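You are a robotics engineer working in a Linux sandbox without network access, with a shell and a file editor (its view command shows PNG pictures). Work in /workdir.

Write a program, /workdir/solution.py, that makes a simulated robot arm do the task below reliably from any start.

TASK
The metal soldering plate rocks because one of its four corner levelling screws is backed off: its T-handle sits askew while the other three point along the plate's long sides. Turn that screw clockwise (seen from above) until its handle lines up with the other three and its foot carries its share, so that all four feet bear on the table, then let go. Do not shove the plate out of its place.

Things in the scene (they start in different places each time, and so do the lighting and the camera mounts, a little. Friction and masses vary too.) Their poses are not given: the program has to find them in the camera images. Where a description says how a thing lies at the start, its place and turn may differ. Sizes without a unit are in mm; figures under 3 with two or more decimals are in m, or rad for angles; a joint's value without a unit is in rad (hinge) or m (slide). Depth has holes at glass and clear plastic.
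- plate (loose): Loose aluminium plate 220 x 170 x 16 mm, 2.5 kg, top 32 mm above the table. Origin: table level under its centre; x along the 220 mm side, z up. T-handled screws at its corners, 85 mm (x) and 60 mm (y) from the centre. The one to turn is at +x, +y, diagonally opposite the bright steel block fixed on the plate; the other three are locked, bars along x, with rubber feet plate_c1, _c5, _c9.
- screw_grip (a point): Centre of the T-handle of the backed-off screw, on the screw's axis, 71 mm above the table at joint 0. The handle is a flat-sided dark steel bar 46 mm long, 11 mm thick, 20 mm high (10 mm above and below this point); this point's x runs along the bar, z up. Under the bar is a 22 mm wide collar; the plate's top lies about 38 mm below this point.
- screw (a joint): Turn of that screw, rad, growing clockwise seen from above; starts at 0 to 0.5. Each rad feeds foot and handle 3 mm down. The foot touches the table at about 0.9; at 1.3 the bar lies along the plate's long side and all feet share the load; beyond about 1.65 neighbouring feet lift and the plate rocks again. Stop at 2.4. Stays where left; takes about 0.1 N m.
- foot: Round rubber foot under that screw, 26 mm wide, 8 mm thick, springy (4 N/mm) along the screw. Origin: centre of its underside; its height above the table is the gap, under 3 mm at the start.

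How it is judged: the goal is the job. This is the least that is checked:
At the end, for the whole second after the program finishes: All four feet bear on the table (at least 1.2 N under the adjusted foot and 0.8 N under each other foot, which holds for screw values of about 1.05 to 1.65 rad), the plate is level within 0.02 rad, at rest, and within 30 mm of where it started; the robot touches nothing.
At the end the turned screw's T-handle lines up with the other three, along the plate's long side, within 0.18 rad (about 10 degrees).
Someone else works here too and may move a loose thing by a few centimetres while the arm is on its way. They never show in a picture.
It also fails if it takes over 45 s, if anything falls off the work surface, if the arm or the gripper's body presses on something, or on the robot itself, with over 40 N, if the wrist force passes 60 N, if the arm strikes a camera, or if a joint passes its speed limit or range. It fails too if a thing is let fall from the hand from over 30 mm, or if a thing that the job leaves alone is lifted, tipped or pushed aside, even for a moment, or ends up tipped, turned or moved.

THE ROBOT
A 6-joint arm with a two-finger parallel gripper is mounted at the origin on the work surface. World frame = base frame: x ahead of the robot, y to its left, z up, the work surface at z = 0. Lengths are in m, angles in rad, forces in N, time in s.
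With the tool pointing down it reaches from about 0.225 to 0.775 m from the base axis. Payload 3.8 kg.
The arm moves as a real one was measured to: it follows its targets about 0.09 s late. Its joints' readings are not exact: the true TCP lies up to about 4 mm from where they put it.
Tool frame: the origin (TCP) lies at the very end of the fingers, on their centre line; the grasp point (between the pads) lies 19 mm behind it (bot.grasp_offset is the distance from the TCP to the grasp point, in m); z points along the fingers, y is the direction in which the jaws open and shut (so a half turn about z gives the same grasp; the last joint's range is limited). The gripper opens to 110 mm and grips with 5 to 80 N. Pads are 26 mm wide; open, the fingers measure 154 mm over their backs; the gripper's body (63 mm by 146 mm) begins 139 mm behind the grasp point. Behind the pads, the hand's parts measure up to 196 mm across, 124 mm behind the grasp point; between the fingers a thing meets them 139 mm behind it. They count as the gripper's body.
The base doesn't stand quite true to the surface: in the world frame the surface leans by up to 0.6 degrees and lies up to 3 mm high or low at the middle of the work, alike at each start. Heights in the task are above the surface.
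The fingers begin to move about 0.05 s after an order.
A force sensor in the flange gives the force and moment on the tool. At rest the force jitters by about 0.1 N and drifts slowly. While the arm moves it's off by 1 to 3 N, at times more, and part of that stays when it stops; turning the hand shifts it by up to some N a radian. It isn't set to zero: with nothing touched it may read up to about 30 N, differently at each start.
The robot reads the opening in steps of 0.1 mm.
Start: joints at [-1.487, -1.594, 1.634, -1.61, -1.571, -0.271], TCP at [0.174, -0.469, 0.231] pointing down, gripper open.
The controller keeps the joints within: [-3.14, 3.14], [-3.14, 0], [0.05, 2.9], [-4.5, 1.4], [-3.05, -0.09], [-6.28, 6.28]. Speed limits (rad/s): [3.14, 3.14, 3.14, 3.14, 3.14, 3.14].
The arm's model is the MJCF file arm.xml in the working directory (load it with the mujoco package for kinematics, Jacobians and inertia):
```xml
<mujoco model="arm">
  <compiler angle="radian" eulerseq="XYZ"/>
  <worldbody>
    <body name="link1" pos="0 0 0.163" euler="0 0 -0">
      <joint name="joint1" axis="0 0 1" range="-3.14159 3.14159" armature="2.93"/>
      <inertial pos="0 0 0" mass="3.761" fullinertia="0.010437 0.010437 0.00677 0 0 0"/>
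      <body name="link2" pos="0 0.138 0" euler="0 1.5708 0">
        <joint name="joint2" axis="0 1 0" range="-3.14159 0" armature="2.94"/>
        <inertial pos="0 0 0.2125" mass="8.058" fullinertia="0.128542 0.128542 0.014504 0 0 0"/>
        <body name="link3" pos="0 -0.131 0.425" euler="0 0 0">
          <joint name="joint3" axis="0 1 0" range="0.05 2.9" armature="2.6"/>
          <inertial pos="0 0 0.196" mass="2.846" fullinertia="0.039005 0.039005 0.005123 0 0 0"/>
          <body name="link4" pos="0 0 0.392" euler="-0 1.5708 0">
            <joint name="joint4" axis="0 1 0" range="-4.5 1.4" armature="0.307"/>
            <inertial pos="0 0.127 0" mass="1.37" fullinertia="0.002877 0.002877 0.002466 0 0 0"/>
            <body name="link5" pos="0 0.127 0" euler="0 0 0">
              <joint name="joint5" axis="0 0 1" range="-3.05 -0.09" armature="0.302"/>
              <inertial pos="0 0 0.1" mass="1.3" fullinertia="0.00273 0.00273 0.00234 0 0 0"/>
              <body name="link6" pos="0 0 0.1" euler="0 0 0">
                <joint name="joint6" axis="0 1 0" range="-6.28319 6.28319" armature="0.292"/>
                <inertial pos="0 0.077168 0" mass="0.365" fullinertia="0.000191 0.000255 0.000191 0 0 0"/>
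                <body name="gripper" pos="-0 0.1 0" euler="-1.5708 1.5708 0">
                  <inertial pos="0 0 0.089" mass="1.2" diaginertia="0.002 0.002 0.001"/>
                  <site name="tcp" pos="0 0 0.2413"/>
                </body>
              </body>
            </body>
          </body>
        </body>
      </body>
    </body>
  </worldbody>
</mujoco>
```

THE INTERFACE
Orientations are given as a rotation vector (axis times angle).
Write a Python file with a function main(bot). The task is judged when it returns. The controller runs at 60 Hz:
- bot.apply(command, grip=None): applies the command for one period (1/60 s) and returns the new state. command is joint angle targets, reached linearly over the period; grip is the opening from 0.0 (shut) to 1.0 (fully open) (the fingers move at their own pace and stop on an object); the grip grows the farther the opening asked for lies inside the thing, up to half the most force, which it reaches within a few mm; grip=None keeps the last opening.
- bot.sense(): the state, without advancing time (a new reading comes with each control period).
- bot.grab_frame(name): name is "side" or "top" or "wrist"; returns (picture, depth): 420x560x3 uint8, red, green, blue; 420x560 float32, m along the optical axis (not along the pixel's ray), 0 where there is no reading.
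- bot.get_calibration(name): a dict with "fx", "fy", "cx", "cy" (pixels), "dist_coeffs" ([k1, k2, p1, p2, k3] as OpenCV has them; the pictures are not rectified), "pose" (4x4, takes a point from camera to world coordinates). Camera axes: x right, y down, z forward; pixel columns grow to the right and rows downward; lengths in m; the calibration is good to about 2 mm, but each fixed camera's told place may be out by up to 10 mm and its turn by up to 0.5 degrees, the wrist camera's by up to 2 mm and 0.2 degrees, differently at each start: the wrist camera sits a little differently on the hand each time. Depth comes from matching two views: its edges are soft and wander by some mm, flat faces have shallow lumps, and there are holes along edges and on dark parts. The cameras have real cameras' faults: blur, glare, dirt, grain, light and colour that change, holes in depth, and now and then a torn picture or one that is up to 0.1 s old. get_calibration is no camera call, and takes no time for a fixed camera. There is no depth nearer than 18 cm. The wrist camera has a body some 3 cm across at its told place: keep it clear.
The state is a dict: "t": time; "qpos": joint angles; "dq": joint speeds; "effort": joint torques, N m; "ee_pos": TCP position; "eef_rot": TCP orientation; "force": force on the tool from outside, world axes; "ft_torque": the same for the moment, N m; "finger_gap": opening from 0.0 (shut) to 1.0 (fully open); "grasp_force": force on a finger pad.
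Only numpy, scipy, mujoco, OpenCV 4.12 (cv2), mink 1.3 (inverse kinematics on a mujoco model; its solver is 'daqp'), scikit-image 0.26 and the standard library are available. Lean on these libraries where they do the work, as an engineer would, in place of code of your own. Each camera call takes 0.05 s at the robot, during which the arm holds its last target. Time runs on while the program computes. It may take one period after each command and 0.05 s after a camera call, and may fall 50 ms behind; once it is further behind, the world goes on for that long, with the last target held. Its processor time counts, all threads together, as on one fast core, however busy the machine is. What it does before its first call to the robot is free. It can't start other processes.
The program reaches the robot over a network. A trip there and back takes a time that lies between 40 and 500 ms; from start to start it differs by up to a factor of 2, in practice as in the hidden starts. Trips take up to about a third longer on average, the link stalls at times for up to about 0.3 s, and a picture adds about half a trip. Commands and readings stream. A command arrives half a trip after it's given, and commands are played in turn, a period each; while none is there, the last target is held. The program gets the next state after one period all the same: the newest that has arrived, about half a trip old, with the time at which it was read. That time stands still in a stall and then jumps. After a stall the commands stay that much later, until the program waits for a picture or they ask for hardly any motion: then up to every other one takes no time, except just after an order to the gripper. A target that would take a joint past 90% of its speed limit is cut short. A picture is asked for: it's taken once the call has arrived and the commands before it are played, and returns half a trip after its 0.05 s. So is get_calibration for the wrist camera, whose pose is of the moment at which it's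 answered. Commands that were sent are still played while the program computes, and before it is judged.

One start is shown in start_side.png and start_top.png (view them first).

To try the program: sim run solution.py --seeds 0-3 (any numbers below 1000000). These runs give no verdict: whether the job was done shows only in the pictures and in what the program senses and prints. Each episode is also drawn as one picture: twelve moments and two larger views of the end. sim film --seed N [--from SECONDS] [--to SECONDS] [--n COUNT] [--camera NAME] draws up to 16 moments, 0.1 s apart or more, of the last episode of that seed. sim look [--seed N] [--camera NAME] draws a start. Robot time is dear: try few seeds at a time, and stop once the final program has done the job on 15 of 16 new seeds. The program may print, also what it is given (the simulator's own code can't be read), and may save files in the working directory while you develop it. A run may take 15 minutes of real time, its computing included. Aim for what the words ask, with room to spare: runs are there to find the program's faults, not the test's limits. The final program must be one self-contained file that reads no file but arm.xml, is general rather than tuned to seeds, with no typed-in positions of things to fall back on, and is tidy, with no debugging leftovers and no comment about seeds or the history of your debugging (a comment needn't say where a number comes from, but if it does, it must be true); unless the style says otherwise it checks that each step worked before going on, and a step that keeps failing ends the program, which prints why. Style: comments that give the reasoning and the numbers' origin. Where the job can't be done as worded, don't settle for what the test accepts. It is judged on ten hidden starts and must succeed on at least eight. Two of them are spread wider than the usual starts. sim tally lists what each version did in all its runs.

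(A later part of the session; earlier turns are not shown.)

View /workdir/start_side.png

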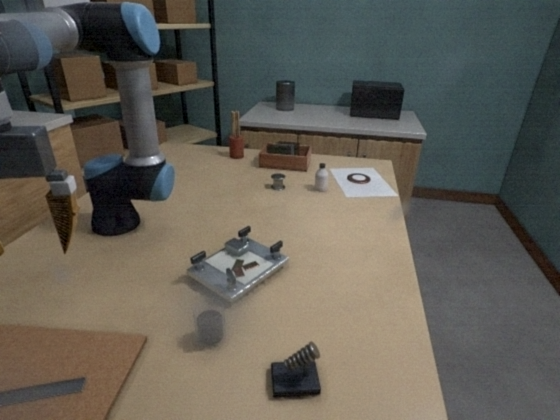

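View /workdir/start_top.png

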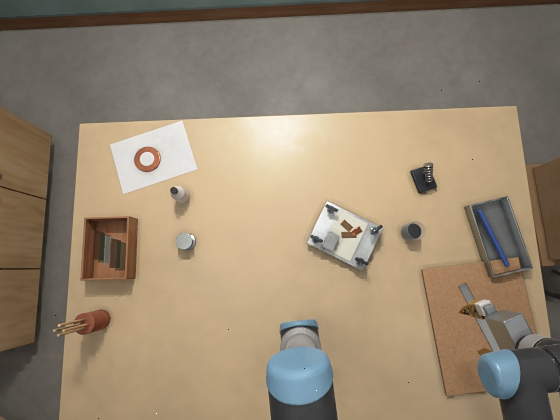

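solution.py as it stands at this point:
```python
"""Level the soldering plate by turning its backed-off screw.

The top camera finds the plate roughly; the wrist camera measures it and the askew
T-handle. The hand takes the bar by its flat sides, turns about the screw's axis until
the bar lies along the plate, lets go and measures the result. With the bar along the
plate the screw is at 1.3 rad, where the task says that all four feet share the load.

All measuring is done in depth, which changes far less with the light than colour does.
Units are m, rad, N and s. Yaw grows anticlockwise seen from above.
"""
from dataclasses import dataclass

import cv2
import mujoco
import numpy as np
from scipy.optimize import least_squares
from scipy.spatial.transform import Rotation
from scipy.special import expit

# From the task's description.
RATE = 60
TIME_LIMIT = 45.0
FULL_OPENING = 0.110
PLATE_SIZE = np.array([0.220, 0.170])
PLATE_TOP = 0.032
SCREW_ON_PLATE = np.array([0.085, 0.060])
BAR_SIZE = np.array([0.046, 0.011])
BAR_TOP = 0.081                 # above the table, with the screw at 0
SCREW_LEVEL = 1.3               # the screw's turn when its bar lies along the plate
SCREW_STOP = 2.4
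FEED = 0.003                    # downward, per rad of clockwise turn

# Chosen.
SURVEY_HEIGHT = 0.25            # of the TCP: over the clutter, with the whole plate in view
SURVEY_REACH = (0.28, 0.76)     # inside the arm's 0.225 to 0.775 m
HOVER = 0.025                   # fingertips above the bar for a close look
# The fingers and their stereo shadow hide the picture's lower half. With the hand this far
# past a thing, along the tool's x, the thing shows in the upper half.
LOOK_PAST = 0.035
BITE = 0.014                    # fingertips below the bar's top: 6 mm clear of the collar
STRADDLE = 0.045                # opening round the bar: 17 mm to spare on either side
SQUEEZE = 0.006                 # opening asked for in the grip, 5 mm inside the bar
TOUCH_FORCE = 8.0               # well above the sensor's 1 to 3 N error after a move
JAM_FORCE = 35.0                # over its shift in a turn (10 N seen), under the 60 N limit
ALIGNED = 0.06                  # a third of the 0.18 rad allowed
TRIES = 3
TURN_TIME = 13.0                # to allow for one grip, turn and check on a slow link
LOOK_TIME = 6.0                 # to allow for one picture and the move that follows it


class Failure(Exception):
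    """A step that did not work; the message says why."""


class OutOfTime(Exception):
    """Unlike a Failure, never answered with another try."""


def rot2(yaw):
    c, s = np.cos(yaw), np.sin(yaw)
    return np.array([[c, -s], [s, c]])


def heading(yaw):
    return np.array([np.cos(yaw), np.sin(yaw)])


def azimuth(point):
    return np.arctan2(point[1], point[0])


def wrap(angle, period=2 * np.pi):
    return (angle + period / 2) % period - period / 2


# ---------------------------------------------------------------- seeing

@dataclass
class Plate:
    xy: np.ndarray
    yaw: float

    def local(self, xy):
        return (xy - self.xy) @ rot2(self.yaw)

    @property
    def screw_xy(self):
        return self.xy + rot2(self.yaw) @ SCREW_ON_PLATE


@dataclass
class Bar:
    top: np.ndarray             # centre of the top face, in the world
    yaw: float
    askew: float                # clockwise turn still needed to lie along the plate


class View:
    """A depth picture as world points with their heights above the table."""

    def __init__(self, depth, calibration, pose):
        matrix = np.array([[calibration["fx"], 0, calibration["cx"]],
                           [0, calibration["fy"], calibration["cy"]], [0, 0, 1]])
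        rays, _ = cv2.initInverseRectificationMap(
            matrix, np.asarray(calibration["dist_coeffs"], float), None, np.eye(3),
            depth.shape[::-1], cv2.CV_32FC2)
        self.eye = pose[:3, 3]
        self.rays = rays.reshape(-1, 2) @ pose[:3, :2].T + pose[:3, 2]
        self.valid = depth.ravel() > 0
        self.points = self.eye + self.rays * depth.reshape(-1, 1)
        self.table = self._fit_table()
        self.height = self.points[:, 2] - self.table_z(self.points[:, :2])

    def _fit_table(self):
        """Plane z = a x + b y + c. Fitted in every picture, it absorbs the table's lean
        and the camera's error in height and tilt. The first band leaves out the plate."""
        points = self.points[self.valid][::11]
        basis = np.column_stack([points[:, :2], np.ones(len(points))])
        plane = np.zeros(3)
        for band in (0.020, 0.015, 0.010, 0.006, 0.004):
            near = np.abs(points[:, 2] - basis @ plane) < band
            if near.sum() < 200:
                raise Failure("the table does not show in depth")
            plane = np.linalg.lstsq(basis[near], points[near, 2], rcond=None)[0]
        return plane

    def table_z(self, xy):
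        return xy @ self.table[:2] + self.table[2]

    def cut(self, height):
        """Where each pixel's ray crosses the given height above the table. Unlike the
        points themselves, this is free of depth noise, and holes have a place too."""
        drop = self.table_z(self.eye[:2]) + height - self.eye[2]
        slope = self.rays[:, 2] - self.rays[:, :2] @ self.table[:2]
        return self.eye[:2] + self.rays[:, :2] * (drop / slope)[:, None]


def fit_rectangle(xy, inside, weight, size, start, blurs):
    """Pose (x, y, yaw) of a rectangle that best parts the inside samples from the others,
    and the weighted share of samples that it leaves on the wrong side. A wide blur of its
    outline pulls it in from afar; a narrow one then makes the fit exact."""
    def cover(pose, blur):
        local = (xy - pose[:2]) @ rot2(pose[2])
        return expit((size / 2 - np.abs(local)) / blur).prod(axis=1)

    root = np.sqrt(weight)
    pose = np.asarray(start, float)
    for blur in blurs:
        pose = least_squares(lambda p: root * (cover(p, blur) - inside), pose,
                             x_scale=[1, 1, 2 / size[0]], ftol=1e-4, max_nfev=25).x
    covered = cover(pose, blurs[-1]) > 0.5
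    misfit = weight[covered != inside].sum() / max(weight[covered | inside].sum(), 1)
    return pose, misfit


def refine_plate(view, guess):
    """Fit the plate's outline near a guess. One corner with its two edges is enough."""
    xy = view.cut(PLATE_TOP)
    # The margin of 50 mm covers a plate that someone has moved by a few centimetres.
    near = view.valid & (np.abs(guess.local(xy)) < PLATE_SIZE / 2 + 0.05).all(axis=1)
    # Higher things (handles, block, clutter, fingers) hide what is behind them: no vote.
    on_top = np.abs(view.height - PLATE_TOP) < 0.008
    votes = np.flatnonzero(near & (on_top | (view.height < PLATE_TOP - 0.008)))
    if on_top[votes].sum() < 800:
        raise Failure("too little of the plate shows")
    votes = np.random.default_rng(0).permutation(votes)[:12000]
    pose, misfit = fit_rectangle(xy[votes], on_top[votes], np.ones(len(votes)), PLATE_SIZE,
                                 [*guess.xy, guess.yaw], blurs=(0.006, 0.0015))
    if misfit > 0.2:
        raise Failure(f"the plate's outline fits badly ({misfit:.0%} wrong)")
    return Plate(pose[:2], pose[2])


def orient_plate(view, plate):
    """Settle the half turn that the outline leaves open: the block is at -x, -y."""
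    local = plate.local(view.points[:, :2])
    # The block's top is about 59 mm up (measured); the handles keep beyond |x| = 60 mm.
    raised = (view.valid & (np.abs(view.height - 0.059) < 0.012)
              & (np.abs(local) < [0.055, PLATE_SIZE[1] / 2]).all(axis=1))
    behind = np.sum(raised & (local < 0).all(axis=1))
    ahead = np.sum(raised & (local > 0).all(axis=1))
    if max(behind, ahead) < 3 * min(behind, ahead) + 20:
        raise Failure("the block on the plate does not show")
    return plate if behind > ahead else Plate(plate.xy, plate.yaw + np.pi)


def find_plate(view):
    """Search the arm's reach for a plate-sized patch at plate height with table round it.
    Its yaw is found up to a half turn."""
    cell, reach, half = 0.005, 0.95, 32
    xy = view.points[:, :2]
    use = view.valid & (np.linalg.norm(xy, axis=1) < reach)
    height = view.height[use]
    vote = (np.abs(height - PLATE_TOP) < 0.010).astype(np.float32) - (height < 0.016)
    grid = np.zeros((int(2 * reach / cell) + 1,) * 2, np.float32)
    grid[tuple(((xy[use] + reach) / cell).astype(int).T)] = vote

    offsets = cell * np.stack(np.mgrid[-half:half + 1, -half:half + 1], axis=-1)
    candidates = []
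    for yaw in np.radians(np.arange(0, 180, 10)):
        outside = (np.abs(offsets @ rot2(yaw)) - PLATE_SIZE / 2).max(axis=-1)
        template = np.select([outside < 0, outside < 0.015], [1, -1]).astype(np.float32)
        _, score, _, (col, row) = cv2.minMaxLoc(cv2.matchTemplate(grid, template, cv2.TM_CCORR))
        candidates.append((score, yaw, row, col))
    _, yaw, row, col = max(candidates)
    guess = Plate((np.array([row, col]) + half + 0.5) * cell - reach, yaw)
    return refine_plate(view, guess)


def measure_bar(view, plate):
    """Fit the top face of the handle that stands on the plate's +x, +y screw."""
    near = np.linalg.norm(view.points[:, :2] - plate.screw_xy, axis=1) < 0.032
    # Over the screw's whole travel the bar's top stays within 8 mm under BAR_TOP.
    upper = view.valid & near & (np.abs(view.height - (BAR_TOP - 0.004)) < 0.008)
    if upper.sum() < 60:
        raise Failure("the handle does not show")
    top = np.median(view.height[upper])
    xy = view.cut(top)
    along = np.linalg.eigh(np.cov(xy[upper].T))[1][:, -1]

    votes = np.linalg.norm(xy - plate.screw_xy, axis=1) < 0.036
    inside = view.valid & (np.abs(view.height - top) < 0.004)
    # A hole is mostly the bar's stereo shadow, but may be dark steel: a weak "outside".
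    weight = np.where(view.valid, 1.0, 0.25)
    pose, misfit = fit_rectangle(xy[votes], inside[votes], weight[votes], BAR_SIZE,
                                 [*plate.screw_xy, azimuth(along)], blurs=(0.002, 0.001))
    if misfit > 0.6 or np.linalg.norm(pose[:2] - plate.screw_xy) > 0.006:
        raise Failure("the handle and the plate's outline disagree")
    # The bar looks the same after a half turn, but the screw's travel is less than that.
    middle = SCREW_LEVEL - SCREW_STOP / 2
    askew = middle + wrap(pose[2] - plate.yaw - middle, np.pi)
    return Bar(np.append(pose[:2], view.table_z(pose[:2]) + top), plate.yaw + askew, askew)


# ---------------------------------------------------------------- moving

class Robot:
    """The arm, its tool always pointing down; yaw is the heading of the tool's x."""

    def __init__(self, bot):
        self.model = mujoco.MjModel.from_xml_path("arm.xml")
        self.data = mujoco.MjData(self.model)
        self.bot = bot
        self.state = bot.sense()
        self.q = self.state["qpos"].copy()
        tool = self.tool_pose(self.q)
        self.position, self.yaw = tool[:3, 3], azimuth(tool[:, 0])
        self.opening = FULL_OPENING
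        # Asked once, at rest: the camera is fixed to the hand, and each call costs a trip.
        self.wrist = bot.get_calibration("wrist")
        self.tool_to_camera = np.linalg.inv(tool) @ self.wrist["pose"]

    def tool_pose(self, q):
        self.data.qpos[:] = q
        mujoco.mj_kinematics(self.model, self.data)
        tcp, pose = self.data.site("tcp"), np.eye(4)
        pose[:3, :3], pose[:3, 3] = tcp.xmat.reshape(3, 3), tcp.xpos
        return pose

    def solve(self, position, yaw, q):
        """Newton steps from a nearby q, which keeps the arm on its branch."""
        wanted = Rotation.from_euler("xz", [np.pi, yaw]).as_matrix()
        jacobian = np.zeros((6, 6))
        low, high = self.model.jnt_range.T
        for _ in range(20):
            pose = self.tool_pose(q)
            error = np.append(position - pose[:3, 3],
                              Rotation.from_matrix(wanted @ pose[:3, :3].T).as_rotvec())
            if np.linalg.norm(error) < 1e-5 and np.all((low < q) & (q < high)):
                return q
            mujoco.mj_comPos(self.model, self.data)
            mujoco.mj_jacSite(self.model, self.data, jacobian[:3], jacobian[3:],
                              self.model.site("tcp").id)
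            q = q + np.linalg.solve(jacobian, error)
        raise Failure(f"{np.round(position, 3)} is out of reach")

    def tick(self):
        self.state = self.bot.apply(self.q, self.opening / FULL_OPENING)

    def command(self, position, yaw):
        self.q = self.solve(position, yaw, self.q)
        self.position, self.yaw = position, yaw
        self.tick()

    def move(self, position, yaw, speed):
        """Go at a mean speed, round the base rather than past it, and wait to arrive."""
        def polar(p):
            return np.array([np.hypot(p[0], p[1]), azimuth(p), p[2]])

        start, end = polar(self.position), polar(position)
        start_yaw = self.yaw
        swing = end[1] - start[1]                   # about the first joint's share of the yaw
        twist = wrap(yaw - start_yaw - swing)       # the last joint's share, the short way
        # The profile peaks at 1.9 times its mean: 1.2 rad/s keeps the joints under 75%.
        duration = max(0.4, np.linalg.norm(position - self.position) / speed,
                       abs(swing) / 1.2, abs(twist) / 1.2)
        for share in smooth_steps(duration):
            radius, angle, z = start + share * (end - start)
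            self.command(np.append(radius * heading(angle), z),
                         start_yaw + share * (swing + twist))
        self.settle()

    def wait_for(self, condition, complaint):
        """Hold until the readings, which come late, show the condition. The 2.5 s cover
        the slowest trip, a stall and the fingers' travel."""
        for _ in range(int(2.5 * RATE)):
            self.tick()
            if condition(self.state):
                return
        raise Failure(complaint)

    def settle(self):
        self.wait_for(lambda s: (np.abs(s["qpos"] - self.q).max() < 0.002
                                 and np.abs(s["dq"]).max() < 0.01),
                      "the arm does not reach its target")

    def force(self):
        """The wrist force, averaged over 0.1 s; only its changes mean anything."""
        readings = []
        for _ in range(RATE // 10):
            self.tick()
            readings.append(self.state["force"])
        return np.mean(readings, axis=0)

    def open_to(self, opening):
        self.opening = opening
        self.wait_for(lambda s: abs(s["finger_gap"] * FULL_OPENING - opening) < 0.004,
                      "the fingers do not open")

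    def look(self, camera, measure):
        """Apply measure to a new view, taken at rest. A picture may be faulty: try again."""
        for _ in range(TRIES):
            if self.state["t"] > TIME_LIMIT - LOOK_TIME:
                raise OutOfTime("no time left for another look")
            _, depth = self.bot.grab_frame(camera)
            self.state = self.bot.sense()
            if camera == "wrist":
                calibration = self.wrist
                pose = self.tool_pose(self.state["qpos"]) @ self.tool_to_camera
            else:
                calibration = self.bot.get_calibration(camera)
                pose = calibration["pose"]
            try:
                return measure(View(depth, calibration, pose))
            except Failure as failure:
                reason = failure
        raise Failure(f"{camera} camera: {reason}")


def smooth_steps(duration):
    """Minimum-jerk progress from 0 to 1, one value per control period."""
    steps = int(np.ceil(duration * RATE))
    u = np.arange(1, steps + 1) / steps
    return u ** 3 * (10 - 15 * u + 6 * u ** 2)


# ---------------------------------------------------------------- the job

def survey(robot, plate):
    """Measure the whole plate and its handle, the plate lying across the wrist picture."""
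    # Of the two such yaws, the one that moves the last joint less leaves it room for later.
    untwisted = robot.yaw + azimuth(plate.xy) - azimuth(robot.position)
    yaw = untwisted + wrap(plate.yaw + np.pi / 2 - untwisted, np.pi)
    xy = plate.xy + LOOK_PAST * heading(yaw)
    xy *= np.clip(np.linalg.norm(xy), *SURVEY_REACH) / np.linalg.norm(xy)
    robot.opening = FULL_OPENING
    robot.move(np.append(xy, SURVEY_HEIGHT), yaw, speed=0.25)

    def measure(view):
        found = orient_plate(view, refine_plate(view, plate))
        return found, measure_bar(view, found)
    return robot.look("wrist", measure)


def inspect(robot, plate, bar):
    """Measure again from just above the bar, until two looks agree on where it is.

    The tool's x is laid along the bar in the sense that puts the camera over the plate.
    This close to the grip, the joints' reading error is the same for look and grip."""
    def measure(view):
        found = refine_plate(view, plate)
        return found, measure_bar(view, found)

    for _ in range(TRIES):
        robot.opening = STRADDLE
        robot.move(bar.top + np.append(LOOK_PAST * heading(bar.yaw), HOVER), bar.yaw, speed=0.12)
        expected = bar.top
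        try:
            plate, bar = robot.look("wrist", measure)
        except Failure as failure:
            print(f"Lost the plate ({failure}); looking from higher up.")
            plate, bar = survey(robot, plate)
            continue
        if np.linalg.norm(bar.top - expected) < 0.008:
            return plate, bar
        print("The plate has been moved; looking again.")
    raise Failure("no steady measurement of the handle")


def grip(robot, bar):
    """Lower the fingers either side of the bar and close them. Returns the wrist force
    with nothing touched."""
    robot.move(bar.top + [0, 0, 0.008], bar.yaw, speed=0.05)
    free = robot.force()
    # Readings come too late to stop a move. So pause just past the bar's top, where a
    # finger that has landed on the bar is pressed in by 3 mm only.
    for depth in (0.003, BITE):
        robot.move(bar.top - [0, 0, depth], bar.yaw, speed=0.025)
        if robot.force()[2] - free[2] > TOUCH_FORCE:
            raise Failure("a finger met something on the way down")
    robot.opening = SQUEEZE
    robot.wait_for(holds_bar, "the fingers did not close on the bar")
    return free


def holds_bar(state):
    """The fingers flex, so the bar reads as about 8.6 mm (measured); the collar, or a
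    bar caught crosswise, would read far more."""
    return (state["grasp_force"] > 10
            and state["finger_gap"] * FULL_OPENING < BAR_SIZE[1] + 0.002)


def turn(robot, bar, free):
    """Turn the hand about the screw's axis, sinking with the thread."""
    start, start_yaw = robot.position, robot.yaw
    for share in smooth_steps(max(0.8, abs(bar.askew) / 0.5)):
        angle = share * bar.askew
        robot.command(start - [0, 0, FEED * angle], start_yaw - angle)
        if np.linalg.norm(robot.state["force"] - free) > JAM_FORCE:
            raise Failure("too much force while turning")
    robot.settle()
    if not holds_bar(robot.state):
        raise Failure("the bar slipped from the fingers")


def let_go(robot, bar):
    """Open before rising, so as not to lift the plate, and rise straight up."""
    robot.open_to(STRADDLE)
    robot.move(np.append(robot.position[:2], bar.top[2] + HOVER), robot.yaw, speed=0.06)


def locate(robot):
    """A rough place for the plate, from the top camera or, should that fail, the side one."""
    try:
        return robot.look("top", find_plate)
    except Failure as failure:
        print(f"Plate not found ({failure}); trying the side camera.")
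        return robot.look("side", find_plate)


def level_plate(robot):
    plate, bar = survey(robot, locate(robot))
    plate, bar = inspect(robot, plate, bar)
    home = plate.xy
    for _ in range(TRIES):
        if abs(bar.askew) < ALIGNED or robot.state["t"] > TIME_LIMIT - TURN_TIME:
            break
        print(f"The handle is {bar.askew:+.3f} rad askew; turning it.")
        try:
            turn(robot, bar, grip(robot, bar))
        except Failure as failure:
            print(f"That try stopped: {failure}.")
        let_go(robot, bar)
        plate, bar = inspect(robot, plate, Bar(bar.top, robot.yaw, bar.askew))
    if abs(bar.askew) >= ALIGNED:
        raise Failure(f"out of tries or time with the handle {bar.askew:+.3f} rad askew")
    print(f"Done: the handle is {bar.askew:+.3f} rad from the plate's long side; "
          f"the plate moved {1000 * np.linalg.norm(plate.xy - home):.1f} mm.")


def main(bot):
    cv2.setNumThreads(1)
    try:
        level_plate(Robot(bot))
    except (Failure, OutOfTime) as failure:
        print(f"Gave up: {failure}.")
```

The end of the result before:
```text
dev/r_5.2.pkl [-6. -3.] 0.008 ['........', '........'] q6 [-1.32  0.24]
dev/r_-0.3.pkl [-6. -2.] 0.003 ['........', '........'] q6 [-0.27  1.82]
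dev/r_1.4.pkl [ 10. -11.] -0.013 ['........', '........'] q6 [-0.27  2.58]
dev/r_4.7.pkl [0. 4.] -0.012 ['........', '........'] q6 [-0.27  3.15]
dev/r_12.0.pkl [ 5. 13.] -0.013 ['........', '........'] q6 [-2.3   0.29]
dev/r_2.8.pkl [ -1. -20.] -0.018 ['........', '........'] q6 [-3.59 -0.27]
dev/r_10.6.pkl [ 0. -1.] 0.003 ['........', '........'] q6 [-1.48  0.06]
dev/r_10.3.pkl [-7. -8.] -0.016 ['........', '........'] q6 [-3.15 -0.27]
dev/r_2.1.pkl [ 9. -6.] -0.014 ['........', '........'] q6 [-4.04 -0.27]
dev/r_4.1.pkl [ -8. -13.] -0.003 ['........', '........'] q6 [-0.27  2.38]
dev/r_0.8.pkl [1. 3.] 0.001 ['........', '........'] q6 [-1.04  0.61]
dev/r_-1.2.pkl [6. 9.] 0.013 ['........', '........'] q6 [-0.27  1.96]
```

```bash
cd /workdir; python - <<'E'
s=open('solution.py').read()
def rep(a,b):
    global s
    assert s.count(a)==1,a
    s=s.replace(a,b)
rep("def grip(robot, bar):","def grip(robot, plate, bar):")
rep("grip(robot, bar))","grip(robot, plate, bar))")
rep('''    robot.opening = SQUEEZE
''','''    # Were the plate moved since the last look, gripping and turning would drag it.
    now = robot.look("wrist", lambda view: refine_plate(view, plate))
    if np.linalg.norm(now.screw_xy - plate.screw_xy) > MOVED:
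        raise Failure("the plate has been moved")
    robot.opening = SQUEEZE
''')
rep("expected) < 0.008:","expected) < MOVED:")
rep('''TRIES = 3
''','''MOVED = 0.008                   # looks at an unmoved plate agreed to about 3 mm
TRIES = 3
''')
open('solution.py','w').write(s)
E
cat > dev/fA.py <<'E'

# faults: stale survey (30 mm), then stale close look (15 mm along the bar), readings 0.3 s later
_s=survey;_i=inspect;_n=[0]
def survey(r,p):
    p,b=_s(r,p);d=np.array([.02,-.022]);return Plate(p.xy+d,p.yaw+.1),Bar(b.top+np.append(d,0),b.yaw+.1,b.askew)
def inspect(r,p,b):
    p,b=_i(r,p,b);_n[0]+=1
    if _n[0]==1:d=.015*heading(b.yaw);return Plate(p.xy+d,p.yaw),Bar(b.top+np.append(d,0),b.yaw,b.askew)
    return p,b
_q=[]
def _tick(s):
    _q.append(s.bot.apply(s.q,s.opening/FULL_OPENING));s.state=_q[max(0,len(_q)-19)]
Robot.tick=_tick
E
cat > dev/fB.py <<'E'

# faults: top camera useless, first turn falls 0.25 rad short
_t=turn;_n=[0];_f=find_plate
def find_plate(v):
    if v.eye[2]>1:raise Failure('injected')
    return _f(v)
def turn(r,b,f):
    _n[0]+=1;_t(r,Bar(b.top,b.yaw,b.askew-(.25 if _n[0]==1 else 0)),f)
E
for k in A B; do cat solution.py dev/f$k.py dev/wrap.py > dev/t$k.py; done; sim run dev/tA.py --seeds 110; sim run dev/tB.py --seeds 111
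```

```text
seed 110: ran (27.23 s, 1.12 s of it while the program computed)
  peaks (forces smoothed over 0.04 s; joint_speed as a share of its limit): {'wrist_N': 2.55, 'joint_speed': 0.29}
  printed:
      plate [655.3  52.8] 2.939 bar [560.7  12.1  86. ] 1.183 h 79.4 off [-1.2  0.1]
      plate [654.   53.6] 2.943 bar [559.7  10.6  85.8] 1.168 h 79.6 off [0.3 1.2]
    The plate has been moved; looking again.
      plate [654.3  53.8] 2.939 bar [559.3  12.   85.8] 1.166 h 79.5 off [-0.   0.4]
    The handle is +1.166 rad askew; turning it.
    That try stopped: the plate has been moved.
      plate [654.2  53.7] 2.939 bar [559.1  11.5  85.9] 1.163 h 79.6 off [0.3 0.4]
    The plate has been moved; looking again.
      plate [654.2  54. ] 2.941 bar [559.3  12.2  85.8] 1.179 h 79.5 off [-0.2  0.2]
    The handle is +1.179 rad askew; turning it.
      plate [655.8  53.4] 2.934 bar [560.3  12.4  82.6] 0.017 h 76.1 off [ 0.  -0.2]
    Done: the handle is +0.017 rad from the plate's long side; the plate moved 15.5 mm.
    key -7.3
seed 110 drawn, picture: /workdir/pics/film_25_110.png
1 run
seed 111: ran (21.12 s, 1.09 s of it while the program computed)
  peaks (forces smoothed over 0.04 s; joint_speed as a share of its limit): {'wrist_N': 2.3, 'joint_speed': 0.68}
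  printed:
    Plate not found (top camera: injected); trying the side camera.
      plate [ 492.9 -161.5] 5.342 bar [ 591.2 -194.3   83. ] 0.954 h 78.6 off [-0.2  0.6]
      plate [ 494.3 -161.6] 5.342 bar [ 591.5 -193.6   84. ] 0.906 h 79.2 off [-1.4  1.3]
    The handle is +0.906 rad askew; turning it.
      plate [ 494.  -160.6] 5.337 bar [ 591.4 -193.9   82. ] 0.239 h 77.2 off [-1.1 -0.2]
    The handle is +0.239 rad askew; turning it.
      plate [ 493.3 -160.7] 5.344 bar [ 591.4 -193.5   81.2] -0.006 h 76.5 off [-0.6 -0.2]
    Done: the handle is -0.006 rad from the plate's long side; the plate moved 1.3 mm.
    key 5.8
seed 111 drawn, picture: /workdir/pics/film_26_111.png
1 run
```

```bash
cd /workdir; sed -n 18,62p solution.py; sed -n '/- the job/,$p' solution.py; awk 'length>100' solution.py; sim run solution.py --seeds 2000-2007 | grep -v printed
```

```text
from scipy.special import expit

# From the task's description.
RATE = 60
TIME_LIMIT = 45.0
FULL_OPENING = 0.110
PLATE_SIZE = np.array([0.220, 0.170])
PLATE_TOP = 0.032
SCREW_ON_PLATE = np.array([0.085, 0.060])
BAR_SIZE = np.array([0.046, 0.011])
BAR_TOP = 0.081                 # above the table, with the screw at 0
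SCREW_LEVEL = 1.3               # the screw's turn when its bar lies along the plate
SCREW_STOP = 2.4
FEED = 0.003                    # downward, per rad of clockwise turn

# Chosen.
SURVEY_HEIGHT = 0.25            # of the TCP: over the clutter, with the whole plate in view
SURVEY_REACH = (0.28, 0.76)     # inside the arm's 0.225 to 0.775 m
HOVER = 0.025                   # fingertips above the bar for a close look
# The fingers and their stereo shadow hide the picture's lower half. With the hand this far
# past a thing, along the tool's x, the thing shows in the upper half.
LOOK_PAST = 0.035
BITE = 0.014                    # fingertips below the bar's top: 6 mm clear of the collar
STRADDLE = 0.045                # opening round the bar: 17 mm to spare on either side
SQUEEZE = 0.006                 # opening asked for in the grip, 5 mm inside the bar
TOUCH_FORCE = 8.0               # well above the sensor's 1 to 3 N error after a move
JAM_FORCE = 35.0                # over its shift in a turn (10 N seen), under the 60 N limit
ALIGNED = 0.06                  # a third of the 0.18 rad allowed
MOVED = 0.008                   # looks at an unmoved plate agreed to about 3 mm
TRIES = 3
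TURN_TIME = 13.0                # to allow for one grip, turn and check on a slow link
LOOK_TIME = 6.0                 # to allow for one picture and the move that follows it


class Failure(Exception):
    """A step that did not work; the message says why."""


class OutOfTime(Exception):
    """Unlike a Failure, never answered with another try."""


def rot2(yaw):
    c, s = np.cos(yaw), np.sin(yaw)
    return np.array([[c, -s], [s, c]])
# ---------------------------------------------------------------- the job

def survey(robot, plate):
    """Measure the whole plate and its handle, the plate lying across the wrist picture."""
    # Of the two such yaws, the one that moves the last joint less leaves it room for later.
    untwisted = robot.yaw + azimuth(plate.xy) - azimuth(robot.position)
    yaw = untwisted + wrap(plate.yaw + np.pi / 2 - untwisted, np.pi)
    xy = plate.xy + LOOK_PAST * heading(yaw)
    xy *= np.clip(np.linalg.norm(xy), *SURVEY_REACH) / np.linalg.norm(xy)
    robot.opening = FULL_OPENING
    robot.move(np.append(xy, SURVEY_HEIGHT), yaw, speed=0.25)

    def measure(view):
        found = orient_plate(view, refine_plate(view, plate))
        return found, measure_bar(view, found)
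    return robot.look("wrist", measure)


def inspect(robot, plate, bar):
    """Measure again from just above the bar, until two looks agree on where it is.

    The tool's x is laid along the bar in the sense that puts the camera over the plate.
    This close to the grip, the joints' reading error is the same for look and grip."""
    def measure(view):
        found = refine_plate(view, plate)
        return found, measure_bar(view, found)

    for _ in range(TRIES):
        robot.opening = STRADDLE
        robot.move(bar.top + np.append(LOOK_PAST * heading(bar.yaw), HOVER), bar.yaw, speed=0.12)
        expected = bar.top
        try:
            plate, bar = robot.look("wrist", measure)
        except Failure as failure:
            print(f"Lost the plate ({failure}); looking from higher up.")
            plate, bar = survey(robot, plate)
            continue
        if np.linalg.norm(bar.top - expected) < MOVED:
            return plate, bar
        print("The plate has been moved; looking again.")
    raise Failure("no steady measurement of the handle")


def grip(robot, plate, bar):
    """Lower the fingers either side of the bar and close them. Returns the wrist force
    with nothing touched."""
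    robot.move(bar.top + [0, 0, 0.008], bar.yaw, speed=0.05)
    free = robot.force()
    # Readings come too late to stop a move. So pause just past the bar's top, where a
    # finger that has landed on the bar is pressed in by 3 mm only.
    for depth in (0.003, BITE):
        robot.move(bar.top - [0, 0, depth], bar.yaw, speed=0.025)
        if robot.force()[2] - free[2] > TOUCH_FORCE:
            raise Failure("a finger met something on the way down")
    # Were the plate moved since the last look, gripping and turning would drag it.
    now = robot.look("wrist", lambda view: refine_plate(view, plate))
    if np.linalg.norm(now.screw_xy - plate.screw_xy) > MOVED:
        raise Failure("the plate has been moved")
    robot.opening = SQUEEZE
    robot.wait_for(holds_bar, "the fingers did not close on the bar")
    return free


def holds_bar(state):
    """The fingers flex, so the bar reads as about 8.6 mm (measured); the collar, or a
    bar caught crosswise, would read far more."""
    return (state["grasp_force"] > 10
            and state["finger_gap"] * FULL_OPENING < BAR_SIZE[1] + 0.002)


def turn(robot, bar, free):
    """Turn the hand about the screw's axis, sinking with the thread."""
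    start, start_yaw = robot.position, robot.yaw
    for share in smooth_steps(max(0.8, abs(bar.askew) / 0.5)):
        angle = share * bar.askew
        robot.command(start - [0, 0, FEED * angle], start_yaw - angle)
        if np.linalg.norm(robot.state["force"] - free) > JAM_FORCE:
            raise Failure("too much force while turning")
    robot.settle()
    if not holds_bar(robot.state):
        raise Failure("the bar slipped from the fingers")


def let_go(robot, bar):
    """Open before rising, so as not to lift the plate, and rise straight up."""
    robot.open_to(STRADDLE)
    robot.move(np.append(robot.position[:2], bar.top[2] + HOVER), robot.yaw, speed=0.06)


def locate(robot):
    """A rough place for the plate, from the top camera or, should that fail, the side one."""
    try:
        return robot.look("top", find_plate)
    except Failure as failure:
        print(f"Plate not found ({failure}); trying the side camera.")
        return robot.look("side", find_plate)


def level_plate(robot):
    plate, bar = survey(robot, locate(robot))
    plate, bar = inspect(robot, plate, bar)
    home = plate.xy
    for _ in range(TRIES):
        if abs(bar.askew) < ALIGNED or robot.state["t"] > TIME_LIMIT - TURN_TIME:
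            break
        print(f"The handle is {bar.askew:+.3f} rad askew; turning it.")
        try:
            turn(robot, bar, grip(robot, plate, bar))
        except Failure as failure:
            print(f"That try stopped: {failure}.")
        let_go(robot, bar)
        plate, bar = inspect(robot, plate, Bar(bar.top, robot.yaw, bar.askew))
    if abs(bar.askew) >= ALIGNED:
        raise Failure(f"out of tries or time with the handle {bar.askew:+.3f} rad askew")
    print(f"Done: the handle is {bar.askew:+.3f} rad from the plate's long side; "
          f"the plate moved {1000 * np.linalg.norm(plate.xy - home):.1f} mm.")


def main(bot):
    cv2.setNumThreads(1)
    try:
        level_plate(Robot(bot))
    except (Failure, OutOfTime) as failure:
        print(f"Gave up: {failure}.")
seed 2000: ran (15.39 s, 0.6 s of it while the program computed)
  peaks (forces smoothed over 0.04 s; joint_speed as a share of its limit): {'wrist_N': 3.96, 'joint_speed': 0.7}
    The handle is +0.973 rad askew; turning it.
    Done: the handle is -0.000 rad from the plate's long side; the plate moved 2.2 mm.
seed 2001: ran (16.41 s, 0.67 s of it while the program computed)
  peaks (forces smoothed over 0.04 s; joint_speed as a share of its limit): {'wrist_N': 3.54, 'joint_speed': 0.7}
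    The handle is +1.059 rad askew; turning it.
    Done: the handle is -0.026 rad from the plate's long side; the plate moved 3.0 mm.
seed 2002: ran (15.73 s, 0.62 s of it while the program computed)
  peaks (forces smoothed over 0.04 s; joint_speed as a share of its limit): {'wrist_N': 4.03, 'joint_speed': 0.7}
    The handle is +0.952 rad askew; turning it.
    Done: the handle is -0.000 rad from the plate's long side; the plate moved 2.1 mm.
seed 2003: ran (14.63 s, 0.6 s of it while the program computed)
  peaks (forces smoothed over 0.04 s; joint_speed as a share of its limit): {'wrist_N': 3.56, 'joint_speed': 0.68}
    The handle is +0.802 rad askew; turning it.
    Done: the handle is -0.010 rad from the plate's long side; the plate moved 2.2 mm.
seed 2004: ran (15.85 s, 0.51 s of it while the program computed)
  peaks (forces smoothed over 0.04 s; joint_speed as a share of its limit): {'wrist_N': 4.97, 'joint_speed': 0.71}
    The handle is +1.006 rad askew; turning it.
    Done: the handle is -0.003 rad from the plate's long side; the plate moved 2.1 mm.
seed 2005: ran (17.02 s, 0.64 s of it while the program computed)
  peaks (forces smoothed over 0.04 s; joint_speed as a share of its limit): {'wrist_N': 4.78, 'joint_speed': 0.7}
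    The handle is +1.269 rad askew; turning it.
    Done: the handle is +0.017 rad from the plate's long side; the plate moved 2.6 mm.
seed 2006: ran (16.11 s, 0.69 s of it while the program computed)
  peaks (forces smoothed over 0.04 s; joint_speed as a share of its limit): {'wrist_N': 3.72, 'joint_speed': 0.71}
    The handle is +1.147 rad askew; turning it.
    Done: the handle is -0.012 rad from the plate's long side; the plate moved 2.4 mm.
seed 2007: ran (13.88 s, 0.59 s of it while the program computed)
  peaks (forces smoothed over 0.04 s; joint_speed as a share of its limit): {'wrist_N': 3.33, 'joint_speed': 0.3}
    The handle is +1.148 rad askew; turning it.
    Done: the handle is +0.003 rad from the plate's long side; the plate moved 0.7 mm.
seed 2000 drawn, picture: /workdir/pics/film_34_2000.png
seed 2001 drawn, picture: /workdir/pics/film_34_2001.png
seed 2002 drawn, picture: /workdir/pics/film_34_2002.png
seed 2003 drawn, picture: /workdir/pics/film_34_2003.png
seed 2004 drawn, picture: /workdir/pics/film_34_2004.png
seed 2005 drawn, picture: /workdir/pics/film_34_2005.png
seed 2006 drawn, picture: /workdir/pics/film_34_2006.png
seed 2007 drawn, picture: /workdir/pics/film_34_2007.png
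8 run
```

```bash
cd /workdir; sim run solution.py --seeds 2008-2015 | grep -v -e printed -e drawn; python - <<'E'
import cv2,glob,numpy as np
I=[cv2.resize(cv2.imread(glob.glob(f'pics/film_*_{s}.png')[0])[675:,:600],(480,360)) for s in range(2000,2016)]
cv2.imwrite('dev/a.png',np.vstack([np.hstack(I[i:i+4]) for i in range(0,16,4)]))
E
sim tally
```

View /workdir/dev/a.png

```text
seed 2008: ran (16.68 s, 0.62 s of it while the program computed)
  peaks (forces smoothed over 0.04 s; joint_speed as a share of its limit): {'wrist_N': 4.83, 'joint_speed': 0.71}
    The handle is +1.169 rad askew; turning it.
    Done: the handle is -0.006 rad from the plate's long side; the plate moved 1.0 mm.
seed 2009: ran (14.92 s, 0.62 s of it while the program computed)
  peaks (forces smoothed over 0.04 s; joint_speed as a share of its limit): {'wrist_N': 6.38, 'joint_speed': 0.29}
    The handle is +1.139 rad askew; turning it.
    Done: the handle is +0.013 rad from the plate's long side; the plate moved 0.4 mm.
seed 2010: ran (16.14 s, 0.62 s of it while the program computed)
  peaks (forces smoothed over 0.04 s; joint_speed as a share of its limit): {'wrist_N': 5.88, 'joint_speed': 0.69}
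    The handle is +0.865 rad askew; turning it.
    Done: the handle is +0.028 rad from the plate's long side; the plate moved 2.1 mm.
seed 2011: ran (14.17 s, 0.62 s of it while the program computed)
  peaks (forces smoothed over 0.04 s; joint_speed as a share of its limit): {'wrist_N': 3.7, 'joint_speed': 0.69}
    The handle is +0.967 rad askew; turning it.
    Done: the handle is -0.013 rad from the plate's long side; the plate moved 1.9 mm.
seed 2012: ran (13.51 s, 0.56 s of it while the program computed)
  peaks (forces smoothed over 0.04 s; joint_speed as a share of its limit): {'wrist_N': 1.53, 'joint_speed': 0.36}
    The handle is +0.867 rad askew; turning it.
    Done: the handle is -0.007 rad from the plate's long side; the plate moved 1.9 mm.
seed 2013: ran (15.53 s, 0.53 s of it while the program computed)
  peaks (forces smoothed over 0.04 s; joint_speed as a share of its limit): {'wrist_N': 6.15, 'joint_speed': 0.34}
    The handle is +0.869 rad askew; turning it.
    Done: the handle is +0.000 rad from the plate's long side; the plate moved 2.1 mm.
seed 2014: ran (15.67 s, 0.58 s of it while the program computed)
  peaks (forces smoothed over 0.04 s; joint_speed as a share of its limit): {'wrist_N': 4.15, 'joint_speed': 0.69}
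    The handle is +0.893 rad askew; turning it.
    Done: the handle is -0.003 rad from the plate's long side; the plate moved 1.6 mm.
seed 2015: ran (15.32 s, 0.64 s of it while the program computed)
  peaks (forces smoothed over 0.04 s; joint_speed as a share of its limit): {'wrist_N': 2.56, 'joint_speed': 0.71}
    The handle is +1.207 rad askew; turning it.
    Done: the handle is -0.000 rad from the plate's long side; the plate moved 2.6 mm.
8 run
version 1, dev/cap0.py: 6 runs, on seeds 0-5; peak wrist force 0 N, highest fall 0 mm, largest shift of a thing to be left alone 0 mm
version 2, dev/cap1.py: 6 runs, on seeds 0-5; peak wrist force 4 N, highest fall 0 mm, largest shift of a thing to be left alone 0 mm
version 3, dev/t.py: 4 runs, on seeds 0-3; peak wrist force 5 N, highest fall 0 mm, largest shift of a thing to be left alone 0 mm
version 4, dev/t.py: 8 runs, on seeds 100-107; peak wrist force 5 N, highest fall 0 mm, largest shift of a thing to be left alone 0 mm
version 5, dev/tA.py: 1 runs, on seeds 110; peak wrist force 2 N, highest fall 0 mm, largest shift of a thing to be left alone 0 mm
version 6, dev/tB.py: 1 runs, on seeds 111; peak wrist force 2 N, highest fall 0 mm, largest shift of a thing to be left alone 0 mm
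version 7, solution.py as it stands: 16 runs, on seeds 2000-2015; peak wrist force 6 N, highest fall 0 mm, largest shift of a thing to be left alone 1 mm
```

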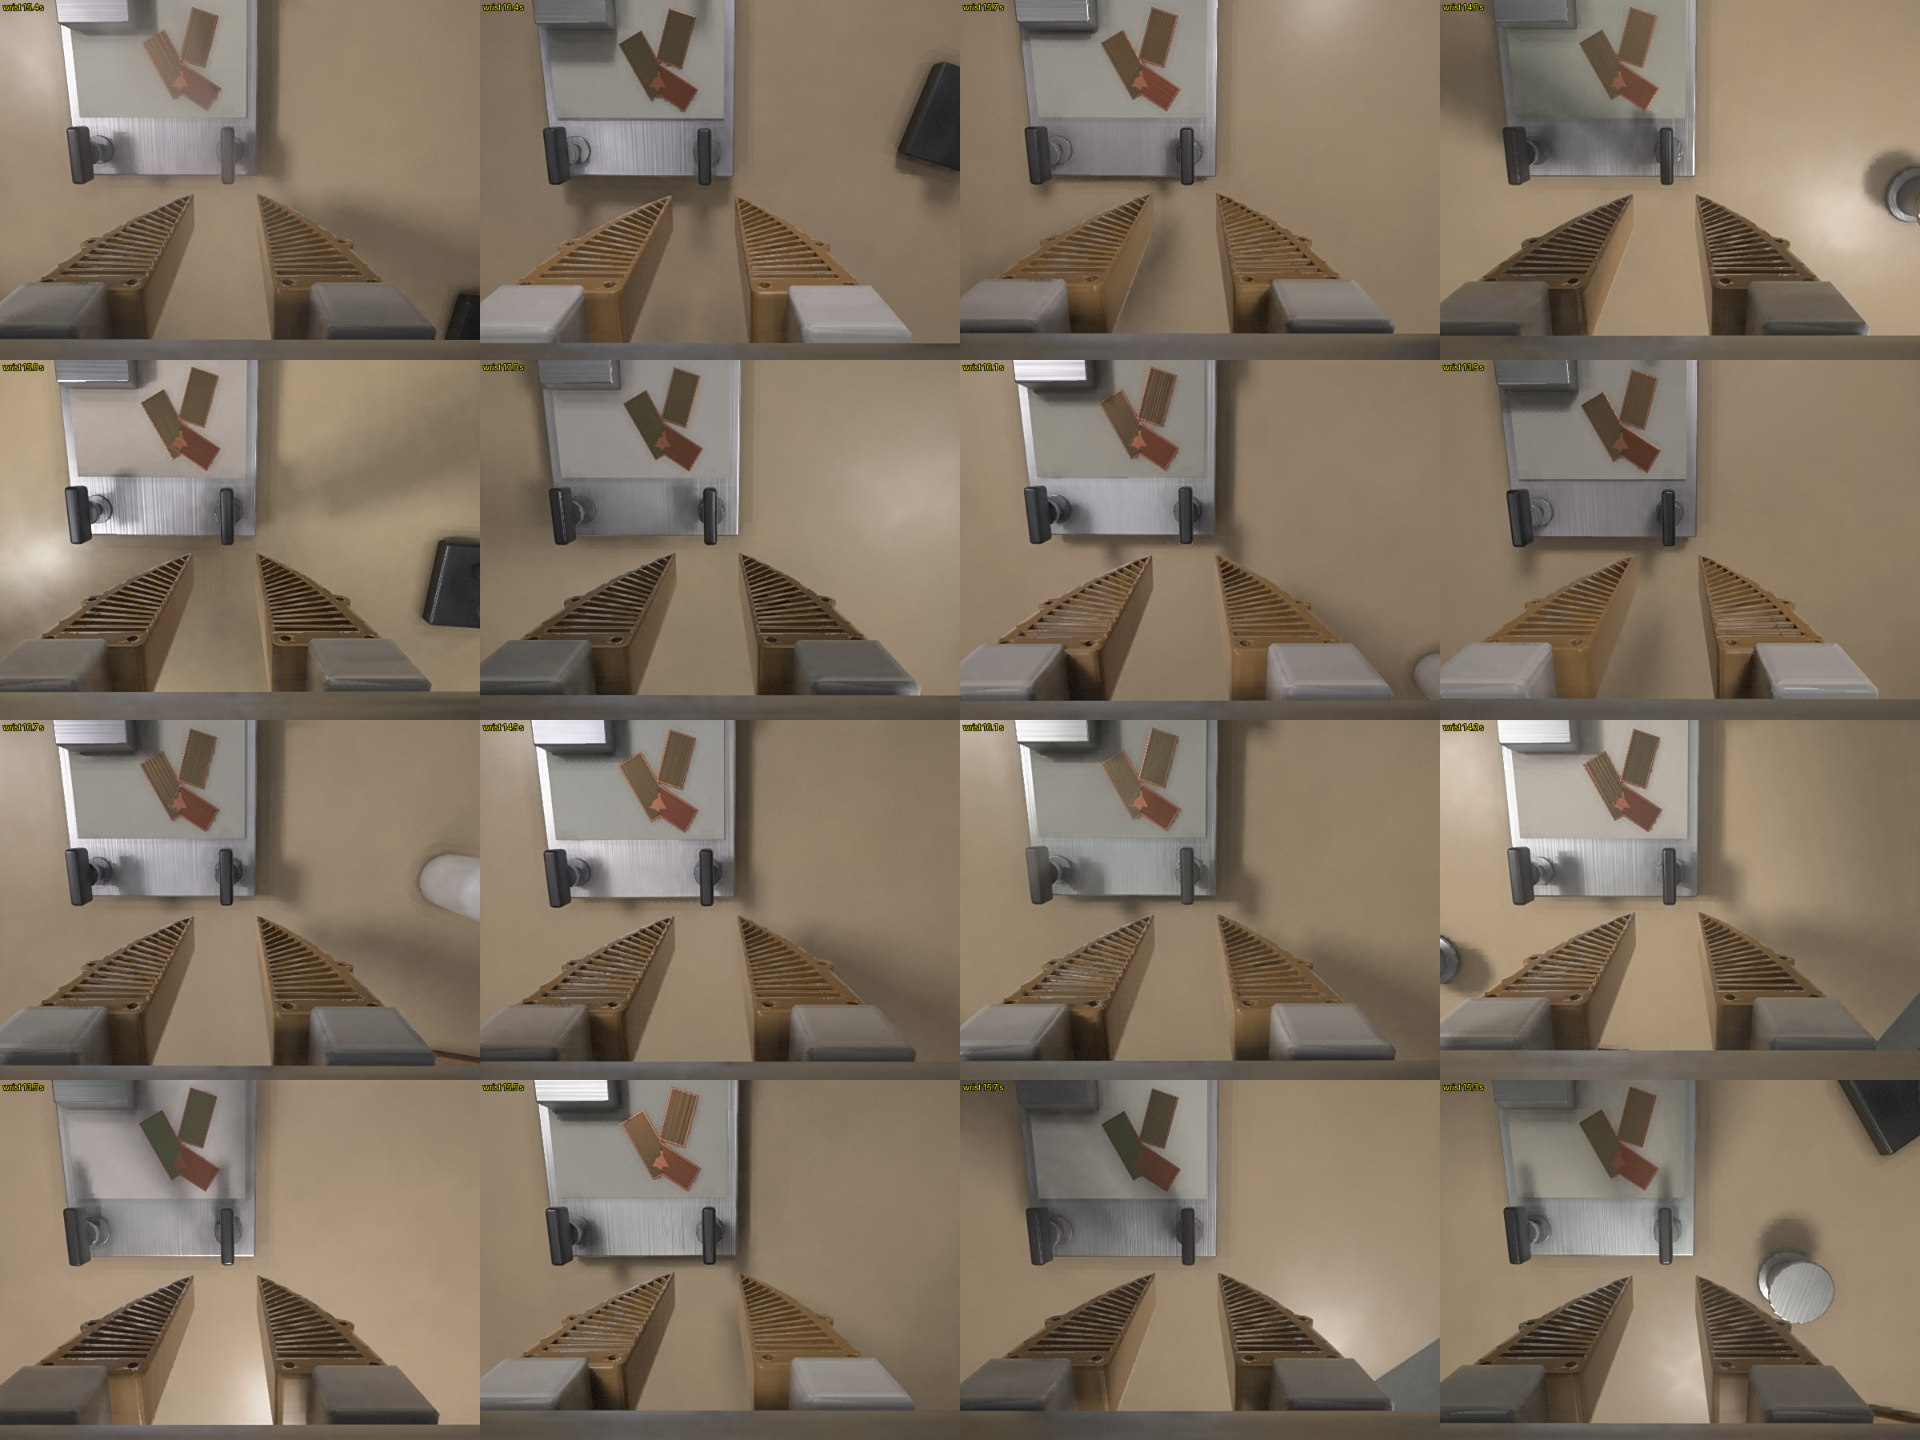

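```bash
cd /workdir; sim tally --help; python - <<'E'
import cv2,glob,numpy as np
I=[cv2.resize(cv2.imread(glob.glob(f'pics/film_*_{s}.png')[0])[450:675,0:300][30:195,50:270],(480,360),interpolation=cv2.INTER_CUBIC) for s in range(2000,2016)]
cv2.imwrite('dev/a.png',np.vstack([np.hstack(I[i:i+4]) for i in range(0,16,4)]))
E
sim film --seed 2015 --from 4 --to 15 --n 12 --camera wrist
```

View /workdir/dev/a.png

```text
usage: sim tally [-h] [program]

positional arguments:
  program

options:
  -h, --help  show this help message and exit
picture: /workdir/pics/part_0_2015.png
```

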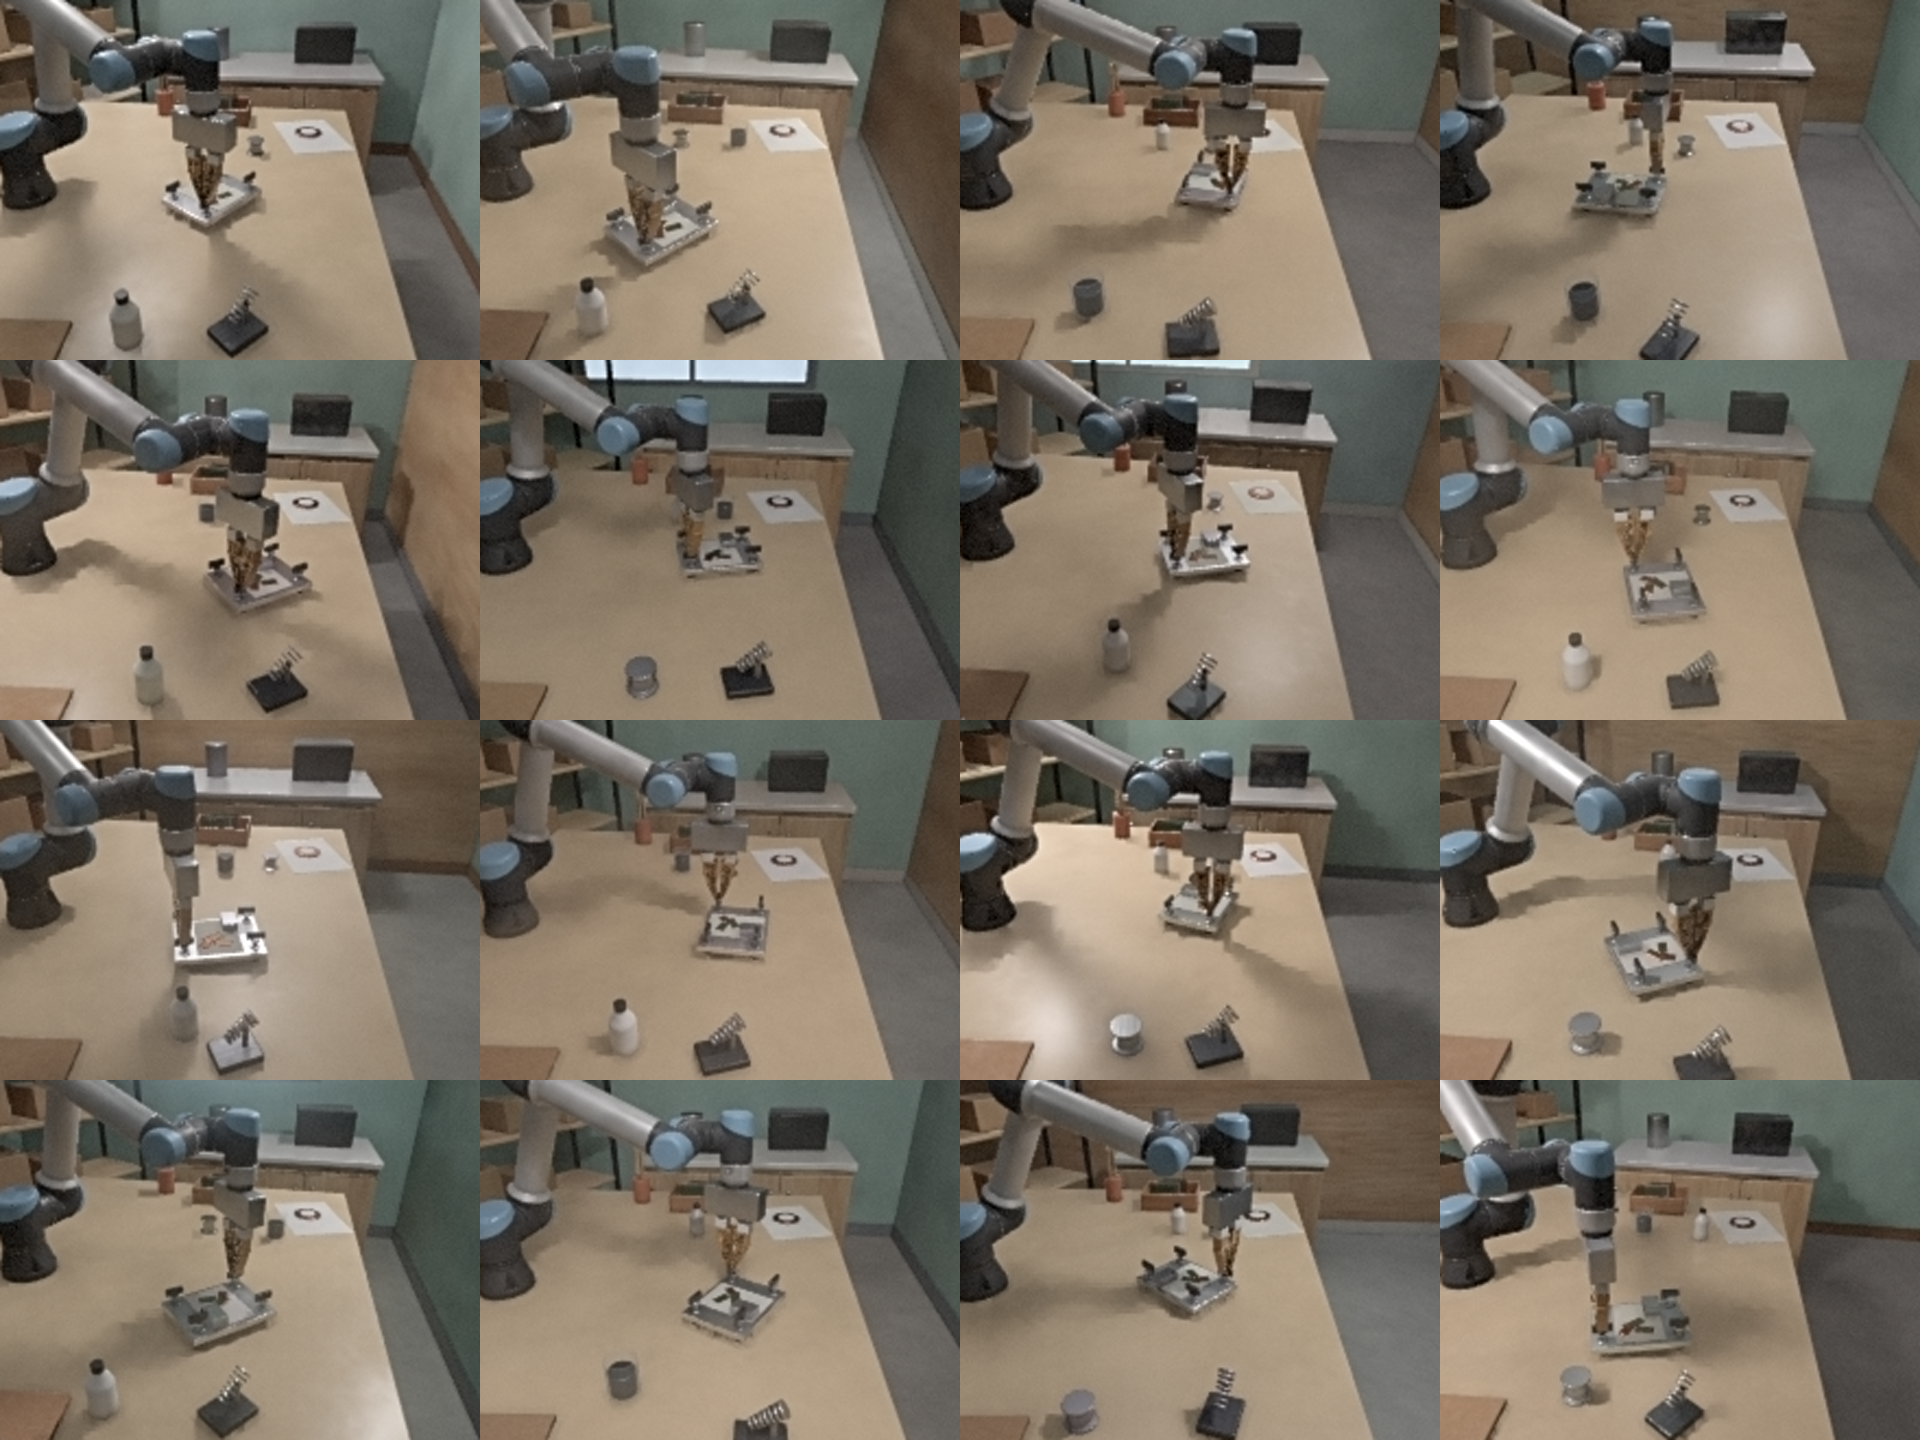

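View /workdir/pics/part_0_2015.png

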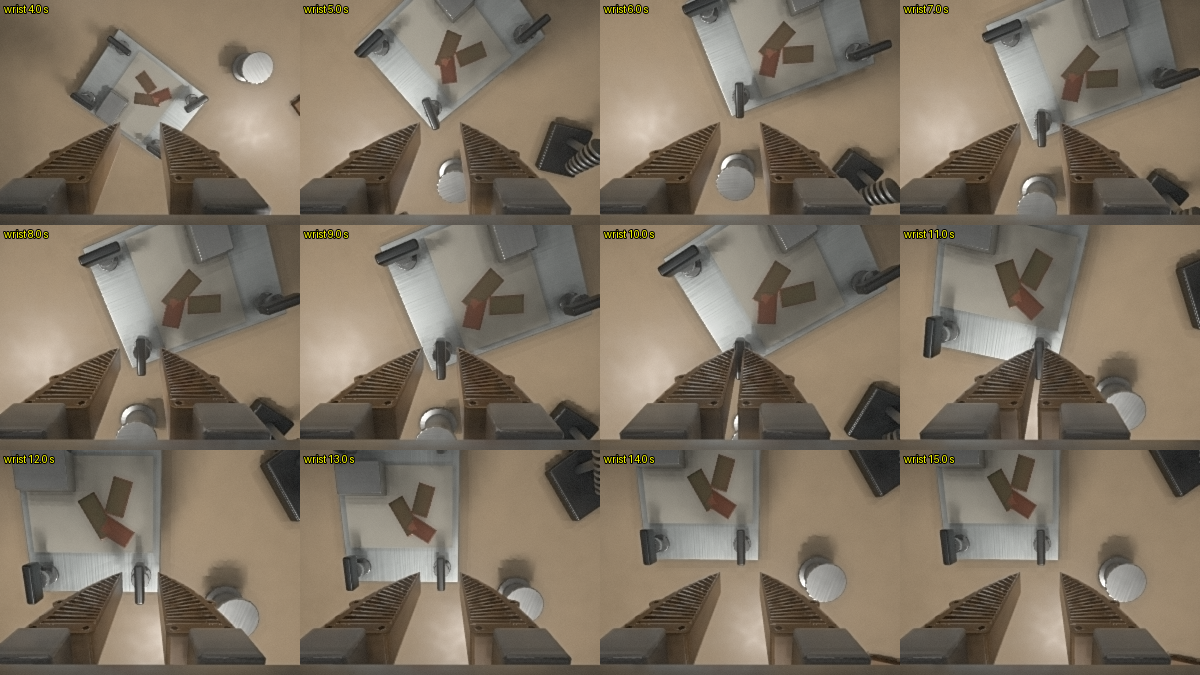

